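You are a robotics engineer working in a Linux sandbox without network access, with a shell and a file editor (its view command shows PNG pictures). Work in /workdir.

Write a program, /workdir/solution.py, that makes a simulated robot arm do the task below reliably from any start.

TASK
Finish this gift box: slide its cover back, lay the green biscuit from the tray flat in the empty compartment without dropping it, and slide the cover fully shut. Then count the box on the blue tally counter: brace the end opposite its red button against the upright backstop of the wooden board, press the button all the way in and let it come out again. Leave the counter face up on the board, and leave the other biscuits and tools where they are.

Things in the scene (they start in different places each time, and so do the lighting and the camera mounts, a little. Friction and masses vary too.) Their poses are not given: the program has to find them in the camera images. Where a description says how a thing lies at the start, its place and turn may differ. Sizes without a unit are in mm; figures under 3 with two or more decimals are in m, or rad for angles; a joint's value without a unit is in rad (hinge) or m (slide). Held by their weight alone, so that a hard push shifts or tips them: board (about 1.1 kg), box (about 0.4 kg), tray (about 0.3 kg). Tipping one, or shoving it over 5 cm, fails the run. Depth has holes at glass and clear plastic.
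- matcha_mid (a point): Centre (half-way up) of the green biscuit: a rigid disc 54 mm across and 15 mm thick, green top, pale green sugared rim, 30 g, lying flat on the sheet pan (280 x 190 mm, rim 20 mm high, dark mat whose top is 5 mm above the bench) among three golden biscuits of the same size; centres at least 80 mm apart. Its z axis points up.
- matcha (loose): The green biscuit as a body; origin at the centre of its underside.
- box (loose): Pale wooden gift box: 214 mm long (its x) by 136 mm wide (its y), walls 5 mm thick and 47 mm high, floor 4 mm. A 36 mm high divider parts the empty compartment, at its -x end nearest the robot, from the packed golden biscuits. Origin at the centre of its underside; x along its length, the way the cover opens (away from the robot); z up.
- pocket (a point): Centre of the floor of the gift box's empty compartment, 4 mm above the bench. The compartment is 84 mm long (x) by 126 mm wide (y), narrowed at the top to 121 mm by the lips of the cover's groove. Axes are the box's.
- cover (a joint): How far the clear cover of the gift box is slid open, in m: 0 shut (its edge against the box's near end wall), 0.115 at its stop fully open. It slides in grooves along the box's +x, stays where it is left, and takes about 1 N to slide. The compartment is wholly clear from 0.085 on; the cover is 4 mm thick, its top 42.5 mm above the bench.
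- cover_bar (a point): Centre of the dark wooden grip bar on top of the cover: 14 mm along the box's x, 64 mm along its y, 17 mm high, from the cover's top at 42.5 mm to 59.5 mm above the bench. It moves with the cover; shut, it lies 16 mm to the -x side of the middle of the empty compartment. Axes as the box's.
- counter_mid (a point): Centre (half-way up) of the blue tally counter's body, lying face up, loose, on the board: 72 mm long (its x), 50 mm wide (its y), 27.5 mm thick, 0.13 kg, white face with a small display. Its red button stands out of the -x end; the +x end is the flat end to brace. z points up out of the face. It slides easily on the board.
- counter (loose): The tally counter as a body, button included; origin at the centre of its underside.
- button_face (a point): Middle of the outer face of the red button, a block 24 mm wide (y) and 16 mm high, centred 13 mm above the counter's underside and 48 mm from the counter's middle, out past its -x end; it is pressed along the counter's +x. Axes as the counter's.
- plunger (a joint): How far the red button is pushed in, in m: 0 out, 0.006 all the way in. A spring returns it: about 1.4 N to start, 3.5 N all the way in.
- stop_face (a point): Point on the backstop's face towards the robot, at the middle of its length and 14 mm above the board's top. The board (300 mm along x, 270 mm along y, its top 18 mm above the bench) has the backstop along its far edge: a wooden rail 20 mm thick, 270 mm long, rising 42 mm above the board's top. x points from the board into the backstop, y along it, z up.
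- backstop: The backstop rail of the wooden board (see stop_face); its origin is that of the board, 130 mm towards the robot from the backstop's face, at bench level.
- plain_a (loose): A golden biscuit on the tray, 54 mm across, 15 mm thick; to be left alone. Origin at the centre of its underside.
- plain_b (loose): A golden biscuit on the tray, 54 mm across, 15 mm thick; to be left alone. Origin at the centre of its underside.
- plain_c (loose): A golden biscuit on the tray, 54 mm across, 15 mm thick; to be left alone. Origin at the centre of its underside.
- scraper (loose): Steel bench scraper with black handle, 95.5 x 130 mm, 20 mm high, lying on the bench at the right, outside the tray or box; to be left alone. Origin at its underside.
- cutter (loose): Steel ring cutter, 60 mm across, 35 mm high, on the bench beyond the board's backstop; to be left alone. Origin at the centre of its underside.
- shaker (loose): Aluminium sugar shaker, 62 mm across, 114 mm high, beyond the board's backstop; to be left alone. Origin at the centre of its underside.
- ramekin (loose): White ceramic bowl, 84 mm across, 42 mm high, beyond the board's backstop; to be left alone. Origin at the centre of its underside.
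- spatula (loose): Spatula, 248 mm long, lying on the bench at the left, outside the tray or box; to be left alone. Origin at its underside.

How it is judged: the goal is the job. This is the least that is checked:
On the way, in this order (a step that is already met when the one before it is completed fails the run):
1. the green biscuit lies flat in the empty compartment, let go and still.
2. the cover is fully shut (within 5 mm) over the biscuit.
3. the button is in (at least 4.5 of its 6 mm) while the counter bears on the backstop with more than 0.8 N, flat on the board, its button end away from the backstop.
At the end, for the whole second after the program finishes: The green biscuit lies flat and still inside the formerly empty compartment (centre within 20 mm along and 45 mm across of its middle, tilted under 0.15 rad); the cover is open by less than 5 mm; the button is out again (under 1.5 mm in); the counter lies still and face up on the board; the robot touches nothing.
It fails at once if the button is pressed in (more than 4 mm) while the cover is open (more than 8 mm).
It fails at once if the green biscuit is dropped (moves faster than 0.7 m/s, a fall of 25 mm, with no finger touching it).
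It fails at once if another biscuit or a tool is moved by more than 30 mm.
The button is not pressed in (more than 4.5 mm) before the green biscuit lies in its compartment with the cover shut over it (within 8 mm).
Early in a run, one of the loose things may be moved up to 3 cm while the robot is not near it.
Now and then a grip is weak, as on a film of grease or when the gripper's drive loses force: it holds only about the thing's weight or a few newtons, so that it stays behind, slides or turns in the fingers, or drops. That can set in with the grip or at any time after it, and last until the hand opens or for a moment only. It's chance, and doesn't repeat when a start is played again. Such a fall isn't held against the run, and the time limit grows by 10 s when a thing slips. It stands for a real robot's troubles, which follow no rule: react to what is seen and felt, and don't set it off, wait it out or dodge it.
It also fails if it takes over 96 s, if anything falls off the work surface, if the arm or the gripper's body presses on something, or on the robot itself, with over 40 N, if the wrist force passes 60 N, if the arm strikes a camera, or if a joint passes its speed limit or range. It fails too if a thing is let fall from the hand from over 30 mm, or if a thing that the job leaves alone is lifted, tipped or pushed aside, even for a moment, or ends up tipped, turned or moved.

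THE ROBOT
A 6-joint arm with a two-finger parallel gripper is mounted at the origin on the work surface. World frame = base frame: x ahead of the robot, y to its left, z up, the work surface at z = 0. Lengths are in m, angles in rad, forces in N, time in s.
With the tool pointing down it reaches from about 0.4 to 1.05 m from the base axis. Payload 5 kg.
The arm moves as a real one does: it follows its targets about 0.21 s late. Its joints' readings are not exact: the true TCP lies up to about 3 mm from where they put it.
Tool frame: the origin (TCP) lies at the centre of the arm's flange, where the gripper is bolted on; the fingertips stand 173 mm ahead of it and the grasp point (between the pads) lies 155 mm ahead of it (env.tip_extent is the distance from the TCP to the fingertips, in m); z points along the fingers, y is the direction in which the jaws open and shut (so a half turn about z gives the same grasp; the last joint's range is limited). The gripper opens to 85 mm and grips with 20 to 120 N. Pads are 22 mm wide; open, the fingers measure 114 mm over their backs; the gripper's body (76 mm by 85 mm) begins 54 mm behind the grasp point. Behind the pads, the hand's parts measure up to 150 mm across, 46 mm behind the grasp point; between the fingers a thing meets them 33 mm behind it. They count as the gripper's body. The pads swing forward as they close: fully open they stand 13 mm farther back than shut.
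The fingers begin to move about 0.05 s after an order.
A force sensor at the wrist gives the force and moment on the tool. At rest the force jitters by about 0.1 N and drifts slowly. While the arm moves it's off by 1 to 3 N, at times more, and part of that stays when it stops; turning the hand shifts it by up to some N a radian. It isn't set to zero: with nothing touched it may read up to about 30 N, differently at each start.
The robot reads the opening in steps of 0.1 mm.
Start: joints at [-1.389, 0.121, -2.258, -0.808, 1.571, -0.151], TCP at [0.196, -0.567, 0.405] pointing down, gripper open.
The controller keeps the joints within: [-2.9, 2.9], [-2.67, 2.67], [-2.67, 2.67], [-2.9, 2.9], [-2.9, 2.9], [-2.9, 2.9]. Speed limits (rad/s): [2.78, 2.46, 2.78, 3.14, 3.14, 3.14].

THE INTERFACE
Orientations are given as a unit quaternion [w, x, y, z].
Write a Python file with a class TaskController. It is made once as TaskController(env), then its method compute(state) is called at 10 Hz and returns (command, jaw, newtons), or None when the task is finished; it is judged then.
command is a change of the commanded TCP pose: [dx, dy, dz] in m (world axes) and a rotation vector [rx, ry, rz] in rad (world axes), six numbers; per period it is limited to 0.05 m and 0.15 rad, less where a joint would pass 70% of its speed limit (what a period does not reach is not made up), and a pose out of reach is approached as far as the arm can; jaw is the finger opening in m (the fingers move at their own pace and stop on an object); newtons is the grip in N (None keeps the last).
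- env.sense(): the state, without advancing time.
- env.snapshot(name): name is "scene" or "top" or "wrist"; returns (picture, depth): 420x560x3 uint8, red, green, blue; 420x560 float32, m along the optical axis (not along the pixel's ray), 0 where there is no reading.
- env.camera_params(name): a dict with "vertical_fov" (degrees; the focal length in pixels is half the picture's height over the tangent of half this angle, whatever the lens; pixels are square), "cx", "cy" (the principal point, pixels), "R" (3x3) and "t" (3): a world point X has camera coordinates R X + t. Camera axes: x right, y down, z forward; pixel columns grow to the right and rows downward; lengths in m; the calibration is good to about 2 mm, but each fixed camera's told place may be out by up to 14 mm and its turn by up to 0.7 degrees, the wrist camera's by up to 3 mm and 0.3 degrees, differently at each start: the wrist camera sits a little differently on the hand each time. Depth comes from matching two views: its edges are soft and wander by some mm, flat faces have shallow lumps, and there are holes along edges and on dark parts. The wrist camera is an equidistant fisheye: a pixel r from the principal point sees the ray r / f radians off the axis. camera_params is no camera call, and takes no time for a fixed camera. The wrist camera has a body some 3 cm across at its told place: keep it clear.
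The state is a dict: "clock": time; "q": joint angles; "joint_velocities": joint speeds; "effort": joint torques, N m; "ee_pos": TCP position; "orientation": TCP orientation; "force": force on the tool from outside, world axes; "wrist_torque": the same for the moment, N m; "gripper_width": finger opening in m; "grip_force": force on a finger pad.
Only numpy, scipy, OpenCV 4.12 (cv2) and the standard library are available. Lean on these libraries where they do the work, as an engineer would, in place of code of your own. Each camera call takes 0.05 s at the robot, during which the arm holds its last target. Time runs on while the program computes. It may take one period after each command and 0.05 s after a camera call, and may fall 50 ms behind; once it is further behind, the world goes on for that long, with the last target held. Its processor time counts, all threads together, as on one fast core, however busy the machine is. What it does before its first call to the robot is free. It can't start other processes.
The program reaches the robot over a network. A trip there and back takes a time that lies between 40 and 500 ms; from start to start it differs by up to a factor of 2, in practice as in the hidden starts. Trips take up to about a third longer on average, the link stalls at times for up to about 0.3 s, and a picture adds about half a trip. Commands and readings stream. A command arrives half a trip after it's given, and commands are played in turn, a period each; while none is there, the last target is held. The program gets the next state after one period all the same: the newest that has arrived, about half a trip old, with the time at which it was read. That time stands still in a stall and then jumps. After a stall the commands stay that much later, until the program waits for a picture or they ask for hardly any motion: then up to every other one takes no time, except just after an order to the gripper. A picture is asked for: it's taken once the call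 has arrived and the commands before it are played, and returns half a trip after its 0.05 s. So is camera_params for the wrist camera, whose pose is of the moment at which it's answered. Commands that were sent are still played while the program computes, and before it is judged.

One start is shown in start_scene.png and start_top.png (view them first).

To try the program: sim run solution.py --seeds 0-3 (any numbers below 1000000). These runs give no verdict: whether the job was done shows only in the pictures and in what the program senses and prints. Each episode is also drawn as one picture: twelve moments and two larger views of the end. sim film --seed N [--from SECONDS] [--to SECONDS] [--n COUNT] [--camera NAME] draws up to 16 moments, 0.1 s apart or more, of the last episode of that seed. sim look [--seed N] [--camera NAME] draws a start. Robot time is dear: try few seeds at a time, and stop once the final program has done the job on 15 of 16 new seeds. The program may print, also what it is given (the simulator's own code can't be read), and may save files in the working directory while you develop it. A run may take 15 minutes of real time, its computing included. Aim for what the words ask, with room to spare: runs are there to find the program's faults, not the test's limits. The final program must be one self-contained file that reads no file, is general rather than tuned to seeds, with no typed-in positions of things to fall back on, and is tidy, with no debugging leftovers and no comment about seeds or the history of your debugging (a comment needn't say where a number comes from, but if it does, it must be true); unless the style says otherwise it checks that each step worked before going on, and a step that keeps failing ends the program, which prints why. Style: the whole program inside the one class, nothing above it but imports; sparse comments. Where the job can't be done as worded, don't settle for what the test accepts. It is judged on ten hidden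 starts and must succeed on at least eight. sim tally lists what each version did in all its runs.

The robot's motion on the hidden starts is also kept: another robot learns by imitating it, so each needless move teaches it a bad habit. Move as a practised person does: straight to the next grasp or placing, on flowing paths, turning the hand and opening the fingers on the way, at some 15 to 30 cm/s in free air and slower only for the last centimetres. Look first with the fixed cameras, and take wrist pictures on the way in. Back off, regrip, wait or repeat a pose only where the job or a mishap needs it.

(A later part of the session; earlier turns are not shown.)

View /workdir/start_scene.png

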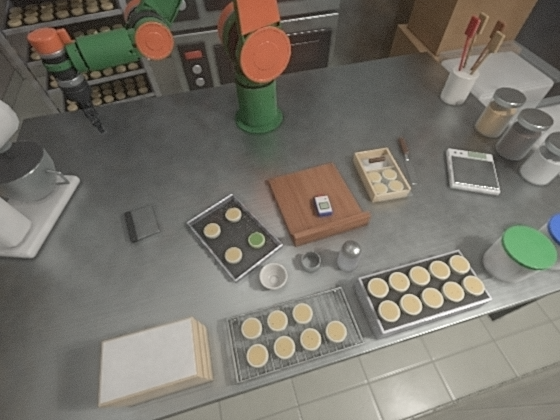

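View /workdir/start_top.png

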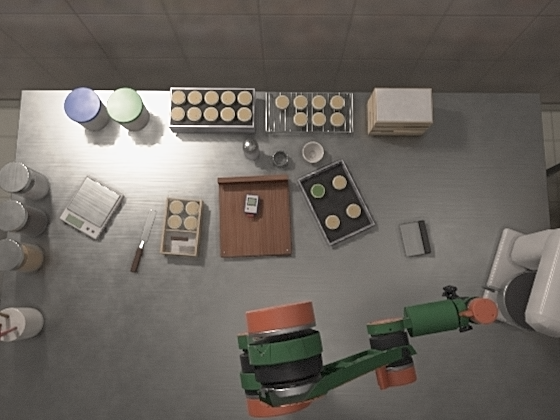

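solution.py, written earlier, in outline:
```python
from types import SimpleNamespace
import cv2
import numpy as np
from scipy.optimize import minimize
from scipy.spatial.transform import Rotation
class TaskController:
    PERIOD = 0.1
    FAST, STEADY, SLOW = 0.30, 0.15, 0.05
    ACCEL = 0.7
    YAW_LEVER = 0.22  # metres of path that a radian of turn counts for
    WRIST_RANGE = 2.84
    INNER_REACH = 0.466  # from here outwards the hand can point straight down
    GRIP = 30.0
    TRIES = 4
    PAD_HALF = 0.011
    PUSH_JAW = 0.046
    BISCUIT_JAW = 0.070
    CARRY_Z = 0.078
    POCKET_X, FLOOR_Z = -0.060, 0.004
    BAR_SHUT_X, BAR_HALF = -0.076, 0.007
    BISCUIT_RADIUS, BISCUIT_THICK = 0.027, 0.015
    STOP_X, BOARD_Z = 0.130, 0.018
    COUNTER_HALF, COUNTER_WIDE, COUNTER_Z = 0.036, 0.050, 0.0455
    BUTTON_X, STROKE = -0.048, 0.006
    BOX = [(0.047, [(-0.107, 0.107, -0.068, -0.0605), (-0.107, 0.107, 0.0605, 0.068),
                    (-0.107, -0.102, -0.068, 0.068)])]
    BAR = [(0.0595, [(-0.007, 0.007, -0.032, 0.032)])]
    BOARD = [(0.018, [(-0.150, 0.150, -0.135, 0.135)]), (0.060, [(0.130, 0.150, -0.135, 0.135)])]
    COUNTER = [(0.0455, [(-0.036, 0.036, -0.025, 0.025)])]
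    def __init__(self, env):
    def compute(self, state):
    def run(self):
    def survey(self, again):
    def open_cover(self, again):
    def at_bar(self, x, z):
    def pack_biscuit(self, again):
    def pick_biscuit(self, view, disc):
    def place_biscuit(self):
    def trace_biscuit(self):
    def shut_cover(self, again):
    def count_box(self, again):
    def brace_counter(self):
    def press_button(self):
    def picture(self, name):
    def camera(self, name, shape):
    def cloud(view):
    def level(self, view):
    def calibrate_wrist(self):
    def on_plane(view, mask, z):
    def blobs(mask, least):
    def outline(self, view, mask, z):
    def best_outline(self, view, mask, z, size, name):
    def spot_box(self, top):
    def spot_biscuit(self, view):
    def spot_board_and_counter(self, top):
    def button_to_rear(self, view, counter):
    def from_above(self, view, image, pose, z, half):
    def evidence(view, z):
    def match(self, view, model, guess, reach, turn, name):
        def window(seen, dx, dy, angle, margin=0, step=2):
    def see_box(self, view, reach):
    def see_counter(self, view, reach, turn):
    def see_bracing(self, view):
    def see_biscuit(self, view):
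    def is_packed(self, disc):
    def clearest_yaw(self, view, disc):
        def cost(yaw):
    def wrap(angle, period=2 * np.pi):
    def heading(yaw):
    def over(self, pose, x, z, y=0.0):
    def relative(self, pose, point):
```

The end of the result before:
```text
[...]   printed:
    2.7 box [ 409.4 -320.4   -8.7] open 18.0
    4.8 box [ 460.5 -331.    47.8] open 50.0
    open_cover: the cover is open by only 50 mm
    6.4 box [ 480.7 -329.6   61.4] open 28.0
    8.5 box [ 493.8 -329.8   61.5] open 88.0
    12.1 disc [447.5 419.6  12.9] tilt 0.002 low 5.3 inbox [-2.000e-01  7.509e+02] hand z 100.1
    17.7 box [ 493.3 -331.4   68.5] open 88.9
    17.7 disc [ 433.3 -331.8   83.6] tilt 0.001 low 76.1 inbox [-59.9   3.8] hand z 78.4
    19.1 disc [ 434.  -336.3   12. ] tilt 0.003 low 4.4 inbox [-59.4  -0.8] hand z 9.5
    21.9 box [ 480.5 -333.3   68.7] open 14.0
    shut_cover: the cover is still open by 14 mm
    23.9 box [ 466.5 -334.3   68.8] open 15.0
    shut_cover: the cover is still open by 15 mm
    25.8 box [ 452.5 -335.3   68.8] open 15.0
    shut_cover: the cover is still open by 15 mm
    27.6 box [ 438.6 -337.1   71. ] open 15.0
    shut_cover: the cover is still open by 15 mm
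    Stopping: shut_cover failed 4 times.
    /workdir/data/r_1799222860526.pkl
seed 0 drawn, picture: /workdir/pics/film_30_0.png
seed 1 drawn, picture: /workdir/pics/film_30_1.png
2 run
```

```bash
cd /workdir; cat > show.py <<'E'
import sys,pickle,numpy as np,cv2,draw
from types import SimpleNamespace as N
from solution import TaskController as T
c=T.__new__(T)
log,pics=pickle.load(open(sys.argv[1],'rb'))
pics=pics[2:]
if len(sys.argv)>2: pics=eval('pics[%s]'%sys.argv[2])
t=[]
for p in pics[:12]:
    v=N(**p);im=v.rgb[...,::-1].copy()
    for n,m,pose in v.fits:
        draw.disc(im,v,pose) if m is None else draw.model(c,im,v,m,pose)
    cv2.putText(im,'%.1f'%v.st['clock'],(5,20),0,.7,(0,255,255),2);t.append(im)
k=3 if len(t)<10 else 4
while len(t)%k:t.append(t[0]*0)
cv2.imwrite('a.png',np.vstack([np.hstack(t[i:i+k]) for i in range(0,len(t),k)]))
E
cat > lg.py <<'E'
import sys,pickle,numpy as np
np.set_printoptions(precision=1,suppress=True,linewidth=200,floatmode='fixed')
log,pics=pickle.load(open(sys.argv[1],'rb'))
for st,t,h,j,A in log:
    if float(sys.argv[2])<=st['clock']<=float(sys.argv[3]): print('%.2f'%st['clock'],t*1000,(h-t)*1000,'F',st['force']-log[0][0]['force'],'jaw %.1f %.1f g%.1f lean %.2f'%(j*1000,st['gripper_width']*1000,st['grip_force'],np.arccos(-A[2,2]-1e-12)))
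E
python3 show.py data/r_1799222856084.pkl :6; python3 lg.py data/r_1799222856084.pkl 4.5 7.6;python3 lg.py data/r_1799222856084.pkl 18.2 21.5; python3 lg.py data/r_1799222860526.pkl 2.2 5
```

View /workdir/a.png

```text
4.53 [ 352.4  441.2  111.3 -118.6] [ 37.0 -88.7  10.2 -83.8] F [-0.7  0.4 -0.6] jaw 46.0 46.0 g0.0 lean 0.00
4.63 [ 348.3  450.5  110.3 -109.5] [ 30.0 -71.4   8.7 -66.6] F [-0.7  0.0 -0.3] jaw 46.0 46.0 g0.0 lean 0.00
4.73 [ 346.9  453.6  110.0 -106.5] [ 20.4 -49.9   6.3 -45.0] F [-0.9 -0.4  0.4] jaw 46.0 46.0 g0.0 lean 0.00
4.83 [ 346.9  453.6  110.0 -106.5] [ 11.1 -29.6   4.0 -24.5] F [-1.4  0.1 -0.5] jaw 46.0 46.0 g0.0 lean 0.00
4.93 [ 346.9  453.6  110.0 -106.5] [  4.3 -14.9   2.2 -10.0] F [-1.2  0.8 -0.0] jaw 46.0 46.0 g0.0 lean 0.00
5.03 [ 346.6  452.3  107.1 -105.5] [ 0.9 -0.9  3.9 -2.7] F [-1.3 -0.0 -0.2] jaw 46.0 46.0 g0.0 lean 0.00
5.33 [ 345.6  448.6   98.4 -102.6] [ 1.9  3.2 12.8 -6.0] F [-1.3 -0.6 -0.2] jaw 46.0 46.0 g0.0 lean 0.00
5.42 [344.1 442.4  83.8 -97.7] [  3.4   9.8  27.2 -10.5] F [-1.3 -0.5  0.1] jaw 46.0 46.0 g0.0 lean 0.00
5.53 [343.1 438.4  67.7 -94.4] [  4.6  14.2  42.6 -13.5] F [-1.4 -0.8  0.2] jaw 46.0 46.0 g0.0 lean 0.00
5.62 [343.0 438.0  56.9 -94.2] [  5.1  14.6  50.7 -10.1] F [-1.4  0.2  0.7] jaw 46.0 46.0 g0.0 lean 0.00
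5.72 [347.0 437.6  49.3 -94.2] [ 0.1 11.4 49.1 -6.2] F [-0.6 -0.7  1.2] jaw 46.0 46.0 g0.0 lean 0.00
5.83 [353.1 437.1  48.5 -94.2] [-7.9  6.7 35.5 -3.3] F [-1.0 -1.0  0.5] jaw 46.0 46.0 g0.0 lean 0.00
5.92 [357.8 436.6  48.5 -94.2] [-14.6   2.8  19.5  -1.8] F [-0.7 -0.3  0.7] jaw 46.0 46.0 g0.0 lean 0.00
6.03 [362.6 436.2  48.5 -94.2] [-20.4  -0.1   5.9  -0.4] F [-1.8 -0.2 -0.2] jaw 46.0 46.0 g0.0 lean 0.00
6.12 [367.3 435.7  48.5 -94.2] [-22.1  -0.9  -1.4   0.5] F [-1.7 -0.4 -1.0] jaw 46.0 46.0 g0.0 lean 0.00
6.22 [373.4 435.1  48.4 -94.2] [-21.3   0.6  -0.7   0.0] F [-1.7 -1.1 -0.4] jaw 46.0 46.0 g0.0 lean 0.00
6.33 [385.4 434.0  48.2 -94.2] [-26.3   2.9   2.6  -0.3] F [-2.3 -0.5  0.1] jaw 46.0 46.0 g0.4 lean 0.00
6.42 [399.7 432.7  48.1 -94.2] [-35.4   4.0   3.8  -0.2] F [-2.7 -0.3 -1.0] jaw 46.0 46.0 g0.4 lean 0.00
6.53 [413.9 431.3  47.9 -94.2] [-44.5   4.7   3.8   0.2] F [-3.2 -0.5  1.0] jaw 46.0 46.0 g0.6 lean 0.00
6.62 [427.9 430.0  47.7 -94.2] [-51.1   5.0   2.8   0.9] F [-3.4 -0.1  1.3] jaw 46.0 46.0 g0.7 lean 0.00
6.72 [437.4 429.1  47.6 -94.2] [-49.2   4.6   1.7   0.7] F [-2.7 -0.4  1.4] jaw 46.0 46.0 g0.7 lean 0.00
6.83 [440.6 428.8  47.5 -94.2] [-38.6   3.6   1.2  -0.0] F [-2.2 -0.3  1.3] jaw 46.0 46.0 g0.7 lean 0.00
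6.92 [440.6 428.8  47.5 -94.2] [-24.6   2.3   1.0  -0.6] F [-3.0  0.5  1.6] jaw 46.0 46.0 g0.7 lean 0.00
7.03 [440.6 428.8  47.5 -94.2] [-12.3   1.1   0.9  -1.3] F [-2.0 -0.1  0.9] jaw 46.0 46.0 g0.6 lean 0.00
7.12 [440.6 428.8  50.9 -94.2] [-1.3 -0.5 -3.1 -0.1] F [-2.1  0.5  1.4] jaw 46.0 46.0 g0.5 lean 0.00
7.47 [440.6 428.8  60.8 -94.2] [ -1.1  -0.4 -13.0   0.7] F [-2.1 -0.6 -1.0] jaw 46.0 46.0 g0.4 lean 0.00
7.57 [440.9 425.5  73.8 -94.1] [ -1.0   2.9 -25.9   0.6] F [-1.9 -0.1 -0.6] jaw 70.0 46.0 g0.5 lean 0.00
18.43 [385.4 434.1  21.3 -92.2] [  0.3  -0.1 -12.5   0.0] F [-1.3 -0.5  0.3] jaw 66.0 66.0 g0.0 lean 0.00
18.52 [385.4 434.1  36.2 -92.2] [  0.2  -0.3 -27.8   0.0] F [-1.2 -0.6  0.3] jaw 66.0 66.0 g0.0 lean 0.00
18.62 [385.4 434.1  51.1 -92.2] [  0.1  -0.3 -42.3   0.0] F [-1.4 -0.1 -0.5] jaw 66.0 66.0 g0.0 lean 0.00
18.73 [386.4 434.0  65.8 -92.2] [ -1.3  -0.6 -53.0   0.0] F [-1.4 -0.3 -1.0] jaw 66.0 66.0 g0.0 lean 0.00
18.82 [396.1 433.1  73.6 -92.2] [-11.3   0.1 -50.0   0.0] F [-1.6  0.7 -0.7] jaw 46.0 66.0 g0.0 lean 0.00
18.93 [412.7 431.5  73.9 -92.2] [-27.2   2.2 -34.8   0.0] F [-0.9 -0.4 -0.2] jaw 46.0 66.0 g0.0 lean 0.00
19.02 [435.9 429.4  73.8 -92.2] [-49.1   5.3 -18.4  -0.1] F [-1.8 -0.6 -0.1] jaw 46.0 57.8 g0.0 lean 0.00
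19.12 [460.5 427.1  73.7 -92.2] [-69.4   7.9  -4.6   1.2] F [-2.4 -0.7  1.0] jaw 46.0 46.2 g0.0 lean 0.00
19.23 [478.2 425.5  73.5 -92.2] [-77.4   8.5   2.9   2.4] F [-2.7 -0.1  1.4] jaw 46.0 46.0 g0.0 lean 0.00
19.32 [487.3 424.6  66.8 -92.2] [-69.2   7.4   9.7   1.9] F [-1.9 -0.8  0.0] jaw 46.0 46.0 g0.0 lean 0.00
19.43 [488.0 424.6  56.0 -92.2] [-48.4   4.8  17.8  -0.1] F [-1.2 -0.2 -0.6] jaw 46.0 46.0 g0.0 lean 0.00
19.52 [483.9 425.0  48.2 -92.2] [-23.2   2.0  23.9  -2.0] F [-0.9 -0.9 -0.2] jaw 46.0 46.0 g0.0 lean 0.00
19.62 [477.6 425.5  47.5 -92.2] [-0.4  0.1 23.2 -3.1] F [-0.5 -0.0  0.5] jaw 46.0 46.0 g0.0 lean 0.00
19.73 [472.6 426.0  47.5 -92.2] [12.5 -1.1 17.8 -2.8] F [-0.8 -0.3  0.7] jaw 46.0 46.0 g0.0 lean 0.00
19.82 [467.7 426.4  47.5 -92.2] [17.0 -2.3  7.9 -1.7] F [-1.5 -0.8 -0.7] jaw 46.0 46.0 g0.0 lean 0.00
19.93 [462.7 426.9  47.5 -92.2] [17.9 -3.2 -0.2  0.4] F [-1.2 -0.6 -0.3] jaw 46.0 46.0 g0.0 lean 0.00
20.02 [455.1 427.6  47.5 -92.2] [20.4 -3.3 -2.0  0.5] F [-0.6 -0.4 -1.0] jaw 46.0 46.0 g0.3 lean 0.00
20.12 [441.3 428.9  47.5 -92.2] [29.9 -3.5 -0.2  1.0] F [-0.3 -0.8 -0.8] jaw 46.0 46.0 g0.5 lean 0.00
20.23 [426.4 430.3  47.5 -92.2] [40.8 -3.7  1.9  0.8] F [-0.4 -0.6 -0.9] jaw 46.0 46.0 g0.5 lean 0.00
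20.32 [411.5 431.6  47.5 -92.2] [50.3 -4.2  2.4  0.1] F [ 0.6 -0.5  0.8] jaw 46.0 46.0 g0.6 lean 0.00
20.43 [397.7 432.9  47.5 -92.2] [54.7 -4.8  1.6 -0.7] F [ 0.9 -0.2  1.3] jaw 46.0 46.0 g0.7 lean 0.00
20.52 [390.2 433.6  47.5 -92.2] [48.6 -4.8  0.5 -0.5] F [ 0.3 -0.7  1.3] jaw 46.0 46.0 g0.7 lean 0.00
20.62 [387.2 433.9  47.5 -92.2] [36.8 -3.9  0.2  0.2] F [ 0.5 -0.8 -0.1] jaw 46.0 46.0 g0.7 lean 0.00
20.73 [385.0 434.1  47.5 -92.2] [24.7 -2.7  0.4  0.8] F [-0.7 -0.5 -1.6] jaw 46.0 46.0 g0.5 lean 0.00
20.82 [385.0 434.1  47.5 -92.2] [13.3 -1.6  0.5  1.6] F [-1.2 -0.6 -0.6] jaw 46.0 46.0 g0.4 lean 0.00
20.93 [385.0 434.1  50.0 -92.2] [ 1.9 -0.3 -1.9  0.1] F [-1.1 -0.6 -1.4] jaw 46.0 46.0 g0.4 lean 0.00
21.21 [385.0 434.1  57.3 -92.2] [ 1.2 -0.4 -9.2 -0.4] F [-0.2  0.1  0.3] jaw 46.0 46.0 g0.5 lean 0.00
21.31 [385.0 434.1  68.2 -92.2] [  0.8  -0.5 -20.1  -0.6] F [-0.5  0.1 -0.8] jaw 46.0 46.0 g0.4 lean 0.00
21.41 [385.0 434.1  75.5 -92.2] [  0.5  -0.6 -26.8  -0.6] F [-0.2  0.3 -0.7] jaw 46.0 46.0 g0.5 lean 0.00
2.28 [ 320.0 -338.7  110.0   13.6] [  -9.7  -17.7    9.9 -100.4] F [1.1 1.5 0.4] jaw 46.0 46.0 g0.0 lean 0.00
2.38 [ 320.0 -338.7  110.0   13.6] [ -5.0  -8.2   4.5 -50.7] F [0.7 1.8 0.0] jaw 46.0 46.0 g0.0 lean 0.00
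2.48 [ 320.1 -337.2  107.2   11.9] [-0.3 -3.2  4.4 -2.7] F [ 0.6  1.4 -0.4] jaw 46.0 46.0 g0.0 lean 0.00
2.77 [ 320.5 -332.8   98.9    6.7] [-0.4 -7.6 12.9  4.3] F [ 0.1  1.0 -0.0] jaw 46.0 46.0 g0.0 lean 0.01
2.88 [ 321.0 -325.4   85.1   -1.9] [ -0.9 -14.8  26.6  13.8] F [ 0.2  1.2 -0.1] jaw 46.0 46.0 g0.0 lean 0.02
2.98 [ 321.4 -320.2   69.0   -8.0] [ -0.9 -19.6  42.1  21.0] F [-0.2  0.9  0.2] jaw 46.0 46.0 g0.0 lean 0.03
3.08 [ 321.4 -319.6   57.9   -8.7] [ -0.2 -18.1  49.6  18.0] F [0.1 0.6 0.7] jaw 46.0 46.0 g0.0 lean 0.01
3.17 [ 324.5 -319.7   49.7   -8.7] [ -2.8 -13.1  48.5  12.5] F [0.5 0.6 0.4] jaw 46.0 46.0 g0.0 lean 0.00
3.27 [ 331.0 -319.7   48.5   -8.7] [-8.6 -7.6 37.1  7.4] F [ 0.9  1.3 -0.1] jaw 46.0 46.0 g0.0 lean 0.00
3.38 [ 335.8 -319.8   48.5   -8.7] [-13.1  -3.5  23.0   4.6] F [ 0.4  0.8 -0.1] jaw 46.0 46.0 g0.0 lean 0.00
3.48 [ 340.5 -319.8   48.5   -8.7] [-19.1   0.9   8.6   2.2] F [ 0.4  1.3 -0.1] jaw 46.0 46.0 g0.0 lean 0.00
3.58 [ 345.3 -319.8   48.5   -8.7] [-23.1   5.0  -2.8   0.4] F [-3.2  0.5  8.9] jaw 46.0 46.0 g6.6 lean 0.00
3.67 [ 350.9 -319.9   48.4   -8.7] [-23.2   3.0  -3.7   0.0] F [-7.0  2.2 20.9] jaw 46.0 46.0 g10.7 lean 0.00
3.77 [ 362.3 -320.0   48.2   -8.7] [-28.1   2.1  -2.0   0.4] F [ 0.4  1.4 -0.3] jaw 46.0 46.0 g0.0 lean 0.00
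3.88 [ 376.5 -320.1   48.1   -8.7] [-36.8   1.4  -0.3   0.6] F [ 0.0  1.3 -0.2] jaw 46.0 46.0 g0.0 lean 0.00
3.97 [ 390.8 -320.2   47.9   -8.7] [-45.7   0.8   0.7   0.2] F [-0.1  1.1 -0.6] jaw 46.0 46.0 g0.0 lean 0.00
4.08 [ 404.8 -320.4   47.7   -8.7] [-51.5   0.5   0.9  -0.9] F [-0.2  1.4 -0.2] jaw 46.0 46.0 g0.0 lean 0.00
4.17 [ 414.3 -320.4   47.6   -8.7] [-49.6   0.2   0.8  -0.9] F [0.1 1.0 0.1] jaw 46.0 46.0 g0.0 lean 0.00
4.28 [ 417.4 -320.5   47.5   -8.7] [-38.9  -0.4   1.0  -0.0] F [-0.4  1.1 -1.0] jaw 46.0 46.0 g0.6 lean 0.00
4.38 [ 417.4 -320.5   47.5   -8.7] [-24.5  -0.9   1.6   0.9] F [-0.0  0.8 -0.0] jaw 46.0 46.0 g0.4 lean 0.00
4.47 [ 417.4 -320.5   47.5   -8.7] [-12.0  -1.2   2.0   1.7] F [ 0.1  0.8 -0.5] jaw 46.0 46.0 g0.3 lean 0.00
4.58 [ 417.4 -320.5   50.0   -8.7] [-1.3 -0.1 -2.2 -0.0] F [0.3 0.9 1.3] jaw 46.0 46.0 g0.5 lean 0.00
4.87 [ 417.4 -320.5   57.3   -8.7] [-1.3 -0.1 -9.7 -0.8] F [-0.7  1.4  0.9] jaw 46.0 46.0 g0.5 lean 0.00
4.97 [ 417.4 -320.5   68.2   -8.7] [ -0.9  -0.2 -20.6  -0.9] F [-0.7  0.9  0.2] jaw 46.0 46.0 g0.5 lean 0.00
```

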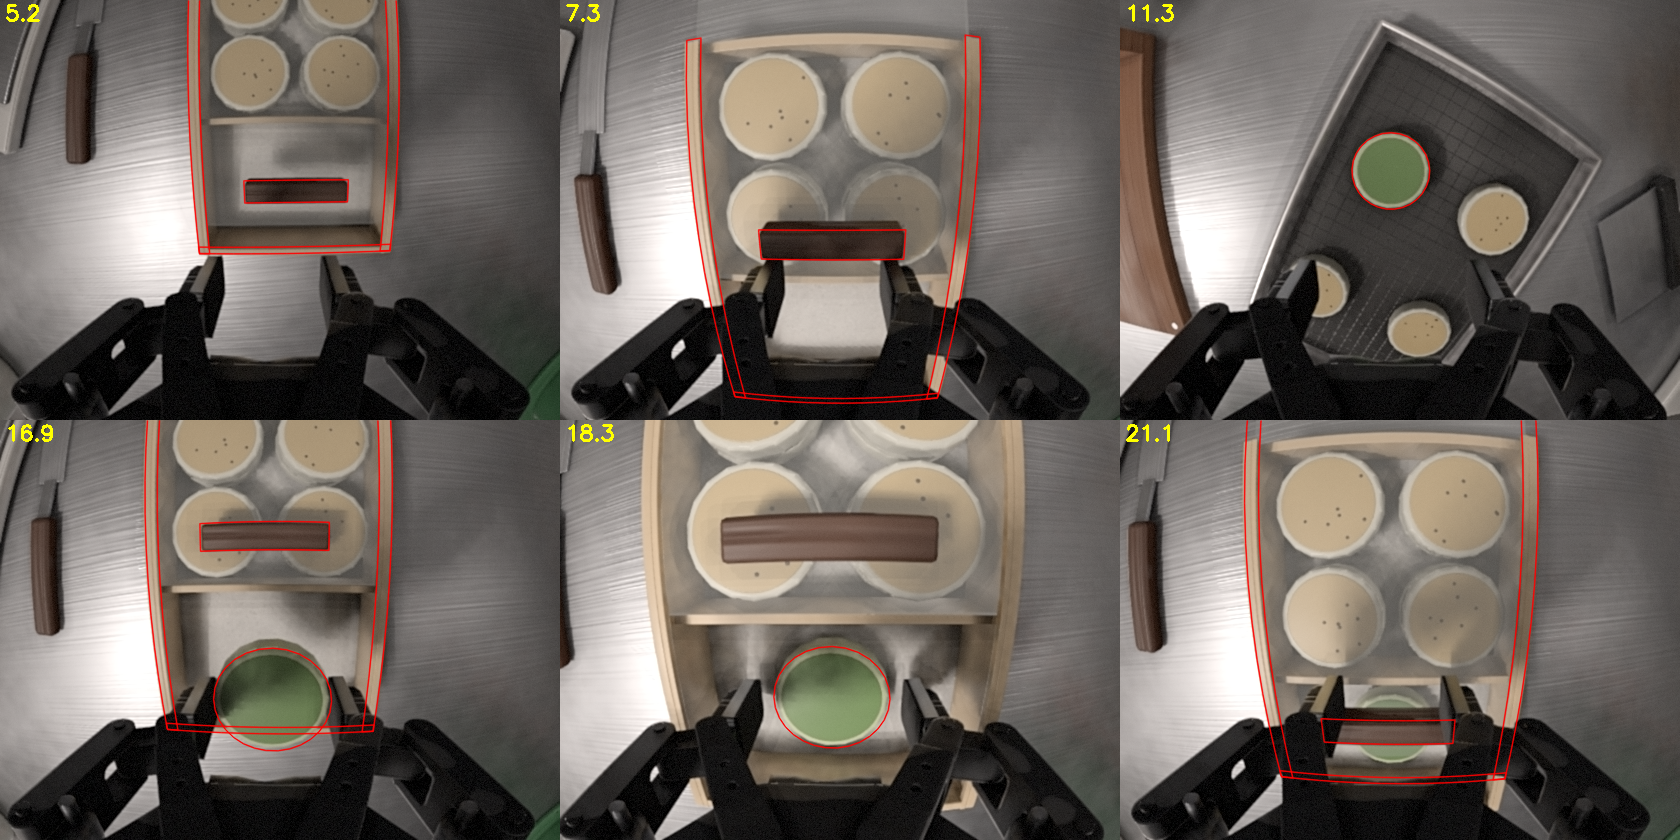

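```bash
cd /workdir; python3 show.py data/r_1799222856084.pkl 6: ; cat > dyn.py <<'E'
import sys,pickle,glob,numpy as np
from scipy.optimize import least_squares
from scipy import signal
from solution import TaskController as T
from types import SimpleNamespace as N
from scipy.spatial.transform import Rotation as Ro
np.set_printoptions(precision=4,suppress=True,linewidth=200)
c=T.__new__(T);c.env=N(tip_extent=.1734)
for f in sorted(glob.glob('data/r_*'))[:2]:
    log,pics=pickle.load(open(f,'rb'))
    t=np.array([l[0]['clock'] for l in log])
    qc=np.array([c.joints(l[1],l[4]) for l in log]);qm=np.array([c.joints(l[2],Ro.from_quat(l[0]['orientation'],scalar_first=True).as_matrix()) for l in log])
    qc=np.c_[qc,qc[:,0]-[l[1][3] for l in log]];qm=np.c_[qm,qm[:,0]-[l[2][3] for l in log]]
    # issue times: a tick that follows a picture is issued one period before the next state
    ti=np.r_[t[1:]-.1,t[-1]]
    g=np.arange(0,t[-1]+1,.005)
    for j in range(5):
        tt=np.c_[ti,ti+.0999].ravel();uu=np.c_[np.r_[qc[0,j],qc[:-1,j]],qc[:,j]].ravel()
        u=np.interp(g,np.maximum.accumulate(tt),uu)-qc[0,j]
        def sim(p):
            d,w,z,b=p
            n,dd=signal.bilinear([b*w*w,w*w],[1,2*z*w,w*w],200)
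            return np.interp(t-d,g,signal.lfilter(n,dd,u))+qc[0,j]
        r=least_squares(lambda p:sim(p)-qm[:,j],[.1,10,.8,0],loss='soft_l1',f_scale=.002)
        print(j,r.x,'lag',r.x[0]+2*r.x[2]/r.x[1]-r.x[3],np.median(abs(r.fun)),r.fun.std())
E
python3 dyn.py; python3 lg.py data/r_1799222856084.pkl 10.5 18.3
```

View /workdir/a.png

```text
0 [ 0.165  14.33    0.877  -0.0024] lag 0.2898487405595202 0.0008214350835669126 0.001299148415893312
1 [ 0.2217 21.1499  0.6941  0.0002] lag 0.2870993818904744 0.002745590082647187 0.0037323310150293356
2 [ 0.0833 11.8475  0.8482 -0.0668] lag 0.2933285558644072 0.0014167869172951875 0.0022621461435469274
3 [ 0.0647 12.0406  1.0364 -0.0607] lag 0.2976111367841784 0.001544919911323328 0.0025732491088390247
4 [ 0.105  13.0553  1.0268 -0.0312] lag 0.29346394151451505 0.0006698721424918119 0.001314274442987022
0 [ 0.1683 14.4396  0.8756 -0.0009] lag 0.29049633522603696 0.0004656037604426899 0.0013671247977251662
1 [ 0.2161 19.9569  0.7367  0.001 ] lag 0.28890489886387566 0.0023125332971938306 0.0022104484646077527
2 [ 0.1844 31.4883  1.2892 -0.0272] lag 0.29348829478461824 0.0009517895954376243 0.0022014407798778817
3 [ 0.07   11.917   1.0192 -0.0565] lag 0.2975860387681239 0.0022025220828663095 0.0019257874370544083
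4 [ 0.0833 11.9936  0.9963 -0.044 ] lag 0.2934244971776053 0.0004552950931344807 0.0021614244563163466
10.57 [ 525.8 -394.5   99.7  -91.9] [-12.0  95.3  -2.5  -2.8] F [-1.2 -0.8  0.1] jaw 70.0 69.9 g0.0 lean 0.00
10.67 [ 526.8 -404.4   99.9  -91.8] [-10.0  76.5  -2.1  -2.8] F [-0.6 -1.0  1.0] jaw 70.0 69.9 g0.0 lean 0.00
10.77 [ 527.2 -407.7  100.0  -91.8] [-7.6 53.0 -1.4 -3.4] F [-1.9 -1.3  0.4] jaw 70.0 69.9 g0.0 lean 0.00
10.87 [ 527.2 -407.7  100.0  -91.8] [-5.5 30.9 -1.0 -3.9] F [-1.9 -1.6 -0.1] jaw 70.0 69.9 g0.0 lean 0.00
10.97 [ 527.2 -407.7  100.0  -91.8] [-4.0 15.0 -0.8 -4.1] F [-1.0 -0.9 -0.3] jaw 70.0 69.9 g0.0 lean 0.00
11.07 [ 528.3 -407.6   98.3  -79.7] [ -1.8   1.6   2.0 -11.9] F [-1.1 -0.9 -0.3] jaw 70.0 69.9 g0.0 lean 0.00
11.36 [ 531.9 -407.4   93.3  -43.5] [ -4.9   1.0   7.3 -47.3] F [-1.7 -0.3 -0.2] jaw 70.0 69.9 g0.0 lean 0.00
11.46 [ 537.7 -407.1   84.8   16.8] [ -10.4    0.1   16.0 -107.2] F [-1.3 -0.4 -0.2] jaw 70.0 69.9 g0.0 lean 0.00
11.56 [ 545.9 -406.6   73.0  101.3] [ -18.2   -0.8   27.2 -186.0] F [-1.6 -0.2  0.1] jaw 70.0 69.9 g0.0 lean 0.00
11.66 [ 554.7 -406.1   60.2  193.1] [ -25.4   -2.3   38.0 -258.4] F [-1.5 -0.8  0.7] jaw 70.0 69.9 g0.0 lean 0.00
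11.76 [ 560.1 -405.8   46.4  248.4] [ -26.8   -2.9   46.7 -273.5] F [-1.6 -1.0  0.8] jaw 70.0 69.9 g0.0 lean 0.00
11.86 [ 561.0 -405.8   30.2  257.5] [ -21.7   -2.6   54.2 -220.2] F [-2.3 -1.0  0.6] jaw 70.0 69.9 g0.0 lean 0.00
11.96 [ 561.0 -405.8   19.5  257.5] [ -14.1   -2.1   53.2 -142.9] F [-0.6 -0.9 -0.2] jaw 70.0 69.9 g0.0 lean 0.00
12.06 [ 561.0 -405.8   14.2  257.5] [ -6.9  -1.6  45.2 -73.5] F [-1.1 -0.1 -0.3] jaw 70.0 69.9 g0.0 lean 0.00
12.16 [ 561.0 -405.8    9.3  257.5] [ -2.3  -1.3  35.5 -31.3] F [-1.0 -0.6 -0.4] jaw 70.0 69.9 g0.0 lean 0.00
12.26 [ 561.0 -405.8    6.2  257.5] [ -1.3  -0.5  23.7 -12.2] F [-1.5  0.1 -0.3] jaw 70.0 69.9 g0.0 lean 0.00
12.36 [ 561.0 -405.8    6.2  257.5] [-1.7  0.4 12.3 -5.0] F [-1.2 -0.3 -0.9] jaw 70.0 69.9 g0.0 lean 0.00
12.46 [ 561.0 -405.8    6.2  257.5] [-1.3  0.2  6.9 -2.3] F [-1.8 -0.5 -0.2] jaw 0.0 69.9 g0.0 lean 0.00
12.56 [ 561.0 -405.8    6.2  257.5] [-0.2 -0.7  4.8 -1.1] F [-1.3 -0.4  0.0] jaw 0.0 69.9 g0.0 lean 0.00
12.66 [ 561.0 -405.8    6.2  257.5] [ 0.4 -1.0  3.3 -0.5] F [-1.2 -0.8  0.1] jaw 0.0 63.0 g0.0 lean 0.00
12.76 [ 561.0 -405.8    9.6  257.5] [ 0.7 -1.1 -0.7 -0.2] F [-4.6  1.7 18.7] jaw 0.0 52.7 g27.9 lean 0.00
12.86 [ 561.0 -405.8   19.8  257.5] [  0.9  -1.3 -10.7  -0.1] F [-2.2 -0.1  6.9] jaw 0.0 52.5 g30.0 lean 0.00
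12.96 [ 561.0 -405.8   34.5  257.5] [  0.9  -1.3 -25.4  -0.0] F [-2.1 -0.1  7.1] jaw 0.0 52.5 g30.0 lean 0.00
13.06 [ 561.0 -405.8   49.3  257.5] [  0.8  -1.2 -40.0  -0.0] F [-1.2 -0.5 -0.5] jaw 0.0 52.5 g31.4 lean 0.00
13.16 [ 561.0 -405.8   64.1  257.5] [  0.3  -0.7 -51.7  -0.0] F [-1.1 -0.8 -0.9] jaw 0.0 52.5 g31.4 lean 0.00
13.26 [ 559.9 -400.4   75.7  255.3] [  0.8  -5.5 -53.9   2.2] F [-1.7 -0.5 -1.3] jaw 0.0 52.5 g31.4 lean 0.00
13.36 [ 557.0 -386.6   78.0  249.5] [  4.1 -19.7 -40.8   8.0] F [-1.0 -0.9 -0.7] jaw 0.0 52.5 g31.4 lean 0.00
13.46 [ 552.8 -366.8   78.0  241.3] [  9.2 -40.2 -24.0  16.3] F [-1.5 -0.7  0.4] jaw 0.0 52.5 g31.4 lean 0.00
13.56 [ 547.3 -340.6   78.0  230.3] [ 15.1 -65.2  -8.9  27.3] F [-1.5 -1.4 -0.2] jaw 0.0 52.5 g31.4 lean 0.00
13.66 [ 541.3 -311.7   78.0  218.3] [ 20.3 -87.4   1.4  34.4] F [-1.2 -2.0  0.9] jaw 0.0 52.5 g31.4 lean 0.00
13.76 [ 535.2 -282.9   78.0  206.3] [  22.5 -101.0    2.8   40.1] F [-1.3 -1.7  0.1] jaw 0.0 52.5 g31.4 lean 0.00
13.86 [ 529.2 -254.0   78.0  194.3] [  23.1 -108.1    0.7   43.9] F [-1.9 -1.2 -0.4] jaw 0.0 52.5 g31.4 lean 0.00
13.96 [ 523.2 -225.2   78.0  182.3] [  23.3 -111.0   -0.6   45.8] F [-2.7 -1.3  0.5] jaw 0.0 52.5 g31.4 lean 0.00
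14.06 [ 517.1 -196.4   78.0  170.3] [  23.5 -112.0   -0.4   47.0] F [-1.5  0.1  0.0] jaw 0.0 52.5 g31.4 lean 0.00
14.16 [ 511.1 -167.5   78.0  158.3] [  23.8 -112.3    0.1   47.6] F [-1.5 -0.0 -0.1] jaw 0.0 52.5 g31.4 lean 0.00
14.26 [ 505.1 -138.7   78.0  146.3] [  23.9 -112.4    0.4   47.9] F [-1.4 -1.2 -1.0] jaw 0.0 52.5 g31.4 lean 0.00
14.36 [ 499.0 -109.9   78.0  134.3] [  23.9 -112.5    0.3   47.9] F [-1.5 -1.1 -0.3] jaw 0.0 52.5 g31.4 lean 0.00
14.46 [493.0 -81.0  78.0 122.3] [  23.8 -112.5    0.3   47.9] F [-1.4 -1.0 -0.6] jaw 0.0 52.5 g31.4 lean 0.00
14.56 [486.9 -52.2  78.0 110.2] [  23.7 -112.5    0.2   47.9] F [-1.1 -0.8 -0.4] jaw 0.0 52.5 g31.4 lean 0.00
14.66 [480.9 -23.4  78.0  98.2] [  23.7 -112.5    0.3   47.9] F [-1.9 -0.9 -0.4] jaw 0.0 52.5 g31.4 lean 0.00
14.76 [474.9   5.5  78.0  86.2] [  23.7 -112.6    0.3   47.8] F [-1.6 -0.7  0.0] jaw 0.0 52.5 g31.4 lean 0.00
14.86 [468.8  34.3  78.0  74.2] [  23.6 -112.6    0.3   47.8] F [-2.1 -1.1 -0.9] jaw 0.0 52.5 g31.4 lean 0.00
14.96 [462.8  63.1  78.0  62.2] [  23.5 -112.7    0.2   47.8] F [-1.8 -0.9  0.3] jaw 0.0 52.5 g31.4 lean 0.00
15.06 [456.8  92.0  78.0  50.2] [  23.4 -112.8    0.2   47.9] F [-1.7 -0.5  0.3] jaw 0.0 52.5 g31.4 lean 0.00
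15.16 [450.7 120.8  78.0  38.2] [  23.4 -112.9    0.2   47.9] F [-2.1 -0.2 -0.5] jaw 0.0 52.5 g31.4 lean 0.00
15.26 [444.7 149.7  78.0  26.2] [  23.3 -113.0    0.1   48.0] F [-1.6 -0.8 -0.7] jaw 0.0 52.5 g31.4 lean 0.00
15.36 [438.6 178.5  78.0  14.2] [  23.2 -113.1    0.1   48.0] F [-1.0 -1.2 -0.7] jaw 0.0 52.5 g31.4 lean 0.00
15.46 [432.6 207.3  78.0   2.2] [  23.2 -113.2    0.1   48.1] F [-1.1  0.0  0.3] jaw 0.0 52.5 g31.4 lean 0.00
15.56 [426.6 236.2  78.0  -9.8] [  22.5 -113.4    0.0   48.3] F [-1.2 -1.4 -0.1] jaw 0.0 52.5 g31.4 lean 0.00
15.66 [420.5 265.0  78.0 -21.9] [  21.6 -113.7   -0.1   48.4] F [-0.3 -1.2 -0.8] jaw 0.0 52.5 g31.4 lean 0.00
15.76 [414.5 293.8  78.0 -33.9] [  22.0 -113.9    0.4   48.5] F [-0.3 -0.5 -0.6] jaw 0.0 52.5 g31.4 lean 0.00
15.86 [408.4 322.7  78.0 -45.9] [  22.3 -114.0    0.7   48.7] F [-0.8 -0.1 -0.7] jaw 0.0 52.5 g31.4 lean 0.00
15.96 [402.4 351.5  78.0 -57.9] [  22.3 -114.2    0.6   48.8] F [-1.0 -0.2 -0.7] jaw 0.0 52.5 g31.4 lean 0.00
16.06 [396.5 379.9  78.0 -69.7] [  22.2 -114.0    0.6   48.7] F [-0.6 -0.9 -0.1] jaw 0.0 52.5 g31.4 lean 0.00
16.16 [391.6 403.2  78.0 -79.4] [  21.1 -108.6    0.6   46.5] F [-1.3 -0.7 -0.2] jaw 0.0 52.5 g31.4 lean 0.00
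16.26 [388.1 419.7  78.0 -86.3] [ 18.6 -96.4   0.6  41.5] F [-1.1 -1.0 -0.8] jaw 0.0 52.5 g31.4 lean 0.00
16.36 [386.0 429.7  78.0 -90.4] [ 14.8 -77.9   0.6  34.0] F [-0.7 -1.1 -0.7] jaw 0.0 52.5 g31.4 lean 0.00
16.46 [385.3 433.0  78.0 -91.8] [ 10.0 -54.6   0.7  25.5] F [-1.9 -0.5  0.2] jaw 0.0 52.5 g31.4 lean 0.00
16.56 [385.3 433.0  78.0 -91.8] [  5.3 -32.5   0.8  17.6] F [-1.8 -0.1 -0.5] jaw 0.0 52.5 g31.4 lean 0.00
16.66 [385.3 433.0  78.0 -91.8] [  1.7 -16.5   0.7  11.5] F [-1.7  0.3 -0.1] jaw 0.0 52.5 g31.4 lean 0.00
16.76 [385.4 433.3  74.7 -91.9] [-0.1 -2.8  3.7  0.5] F [-1.6  0.4 -0.3] jaw 0.0 52.5 g31.4 lean 0.00
17.04 [385.4 433.9  64.6 -92.1] [ 0.1 -3.0 13.8 -0.8] F [-1.3 -0.8  0.0] jaw 0.0 52.5 g31.4 lean 0.00
17.14 [385.4 434.1  50.1 -92.2] [ 0.3 -2.6 28.5 -1.0] F [-1.1 -0.4  0.2] jaw 0.0 52.5 g31.4 lean 0.00
17.24 [385.4 434.1  35.4 -92.2] [ 0.4 -1.8 42.4 -0.7] F [-1.3 -0.8  0.1] jaw 0.0 52.5 g31.4 lean 0.00
17.34 [385.4 434.1  22.3 -92.2] [ 1.2 -0.4 52.1 -0.4] F [-1.2 -0.7  0.2] jaw 0.0 52.5 g31.4 lean 0.00
17.44 [385.4 434.1  15.4 -92.2] [ 1.5  0.3 49.1 -0.1] F [-1.4 -0.7 -0.3] jaw 0.0 52.5 g31.4 lean 0.00
17.54 [385.4 434.1  10.5 -92.2] [ 0.7 -0.1 39.0 -0.1] F [-1.2  0.3 -0.9] jaw 0.0 52.5 g31.4 lean 0.00
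17.64 [385.4 434.1   7.4 -92.2] [-0.4 -1.0 26.2 -0.2] F [-0.7  0.1 -1.0] jaw 0.0 52.5 g31.4 lean 0.00
17.74 [385.4 434.1   7.4 -92.2] [-1.5 -1.9 13.0 -0.2] F [-2.0 -0.5 -0.8] jaw 0.0 52.5 g31.4 lean 0.00
17.84 [385.4 434.1   7.4 -92.2] [-1.8 -2.1  5.2 -0.2] F [-1.3 -0.2 -0.7] jaw 0.0 52.5 g31.4 lean 0.00
17.94 [385.4 434.1   7.4 -92.2] [-0.8 -1.3  2.6 -0.2] F [-1.2 -0.2 -0.2] jaw 66.0 52.5 g31.4 lean 0.00
18.04 [385.4 434.1   7.4 -92.2] [ 0.2 -0.4  2.3 -0.1] F [-1.0 -0.4 -0.0] jaw 66.0 52.5 g31.4 lean 0.00
18.14 [385.4 434.1  10.9 -92.2] [ 0.6  0.1 -1.4  0.0] F [-1.3 -0.4  0.3] jaw 66.0 59.5 g0.0 lean 0.00
```

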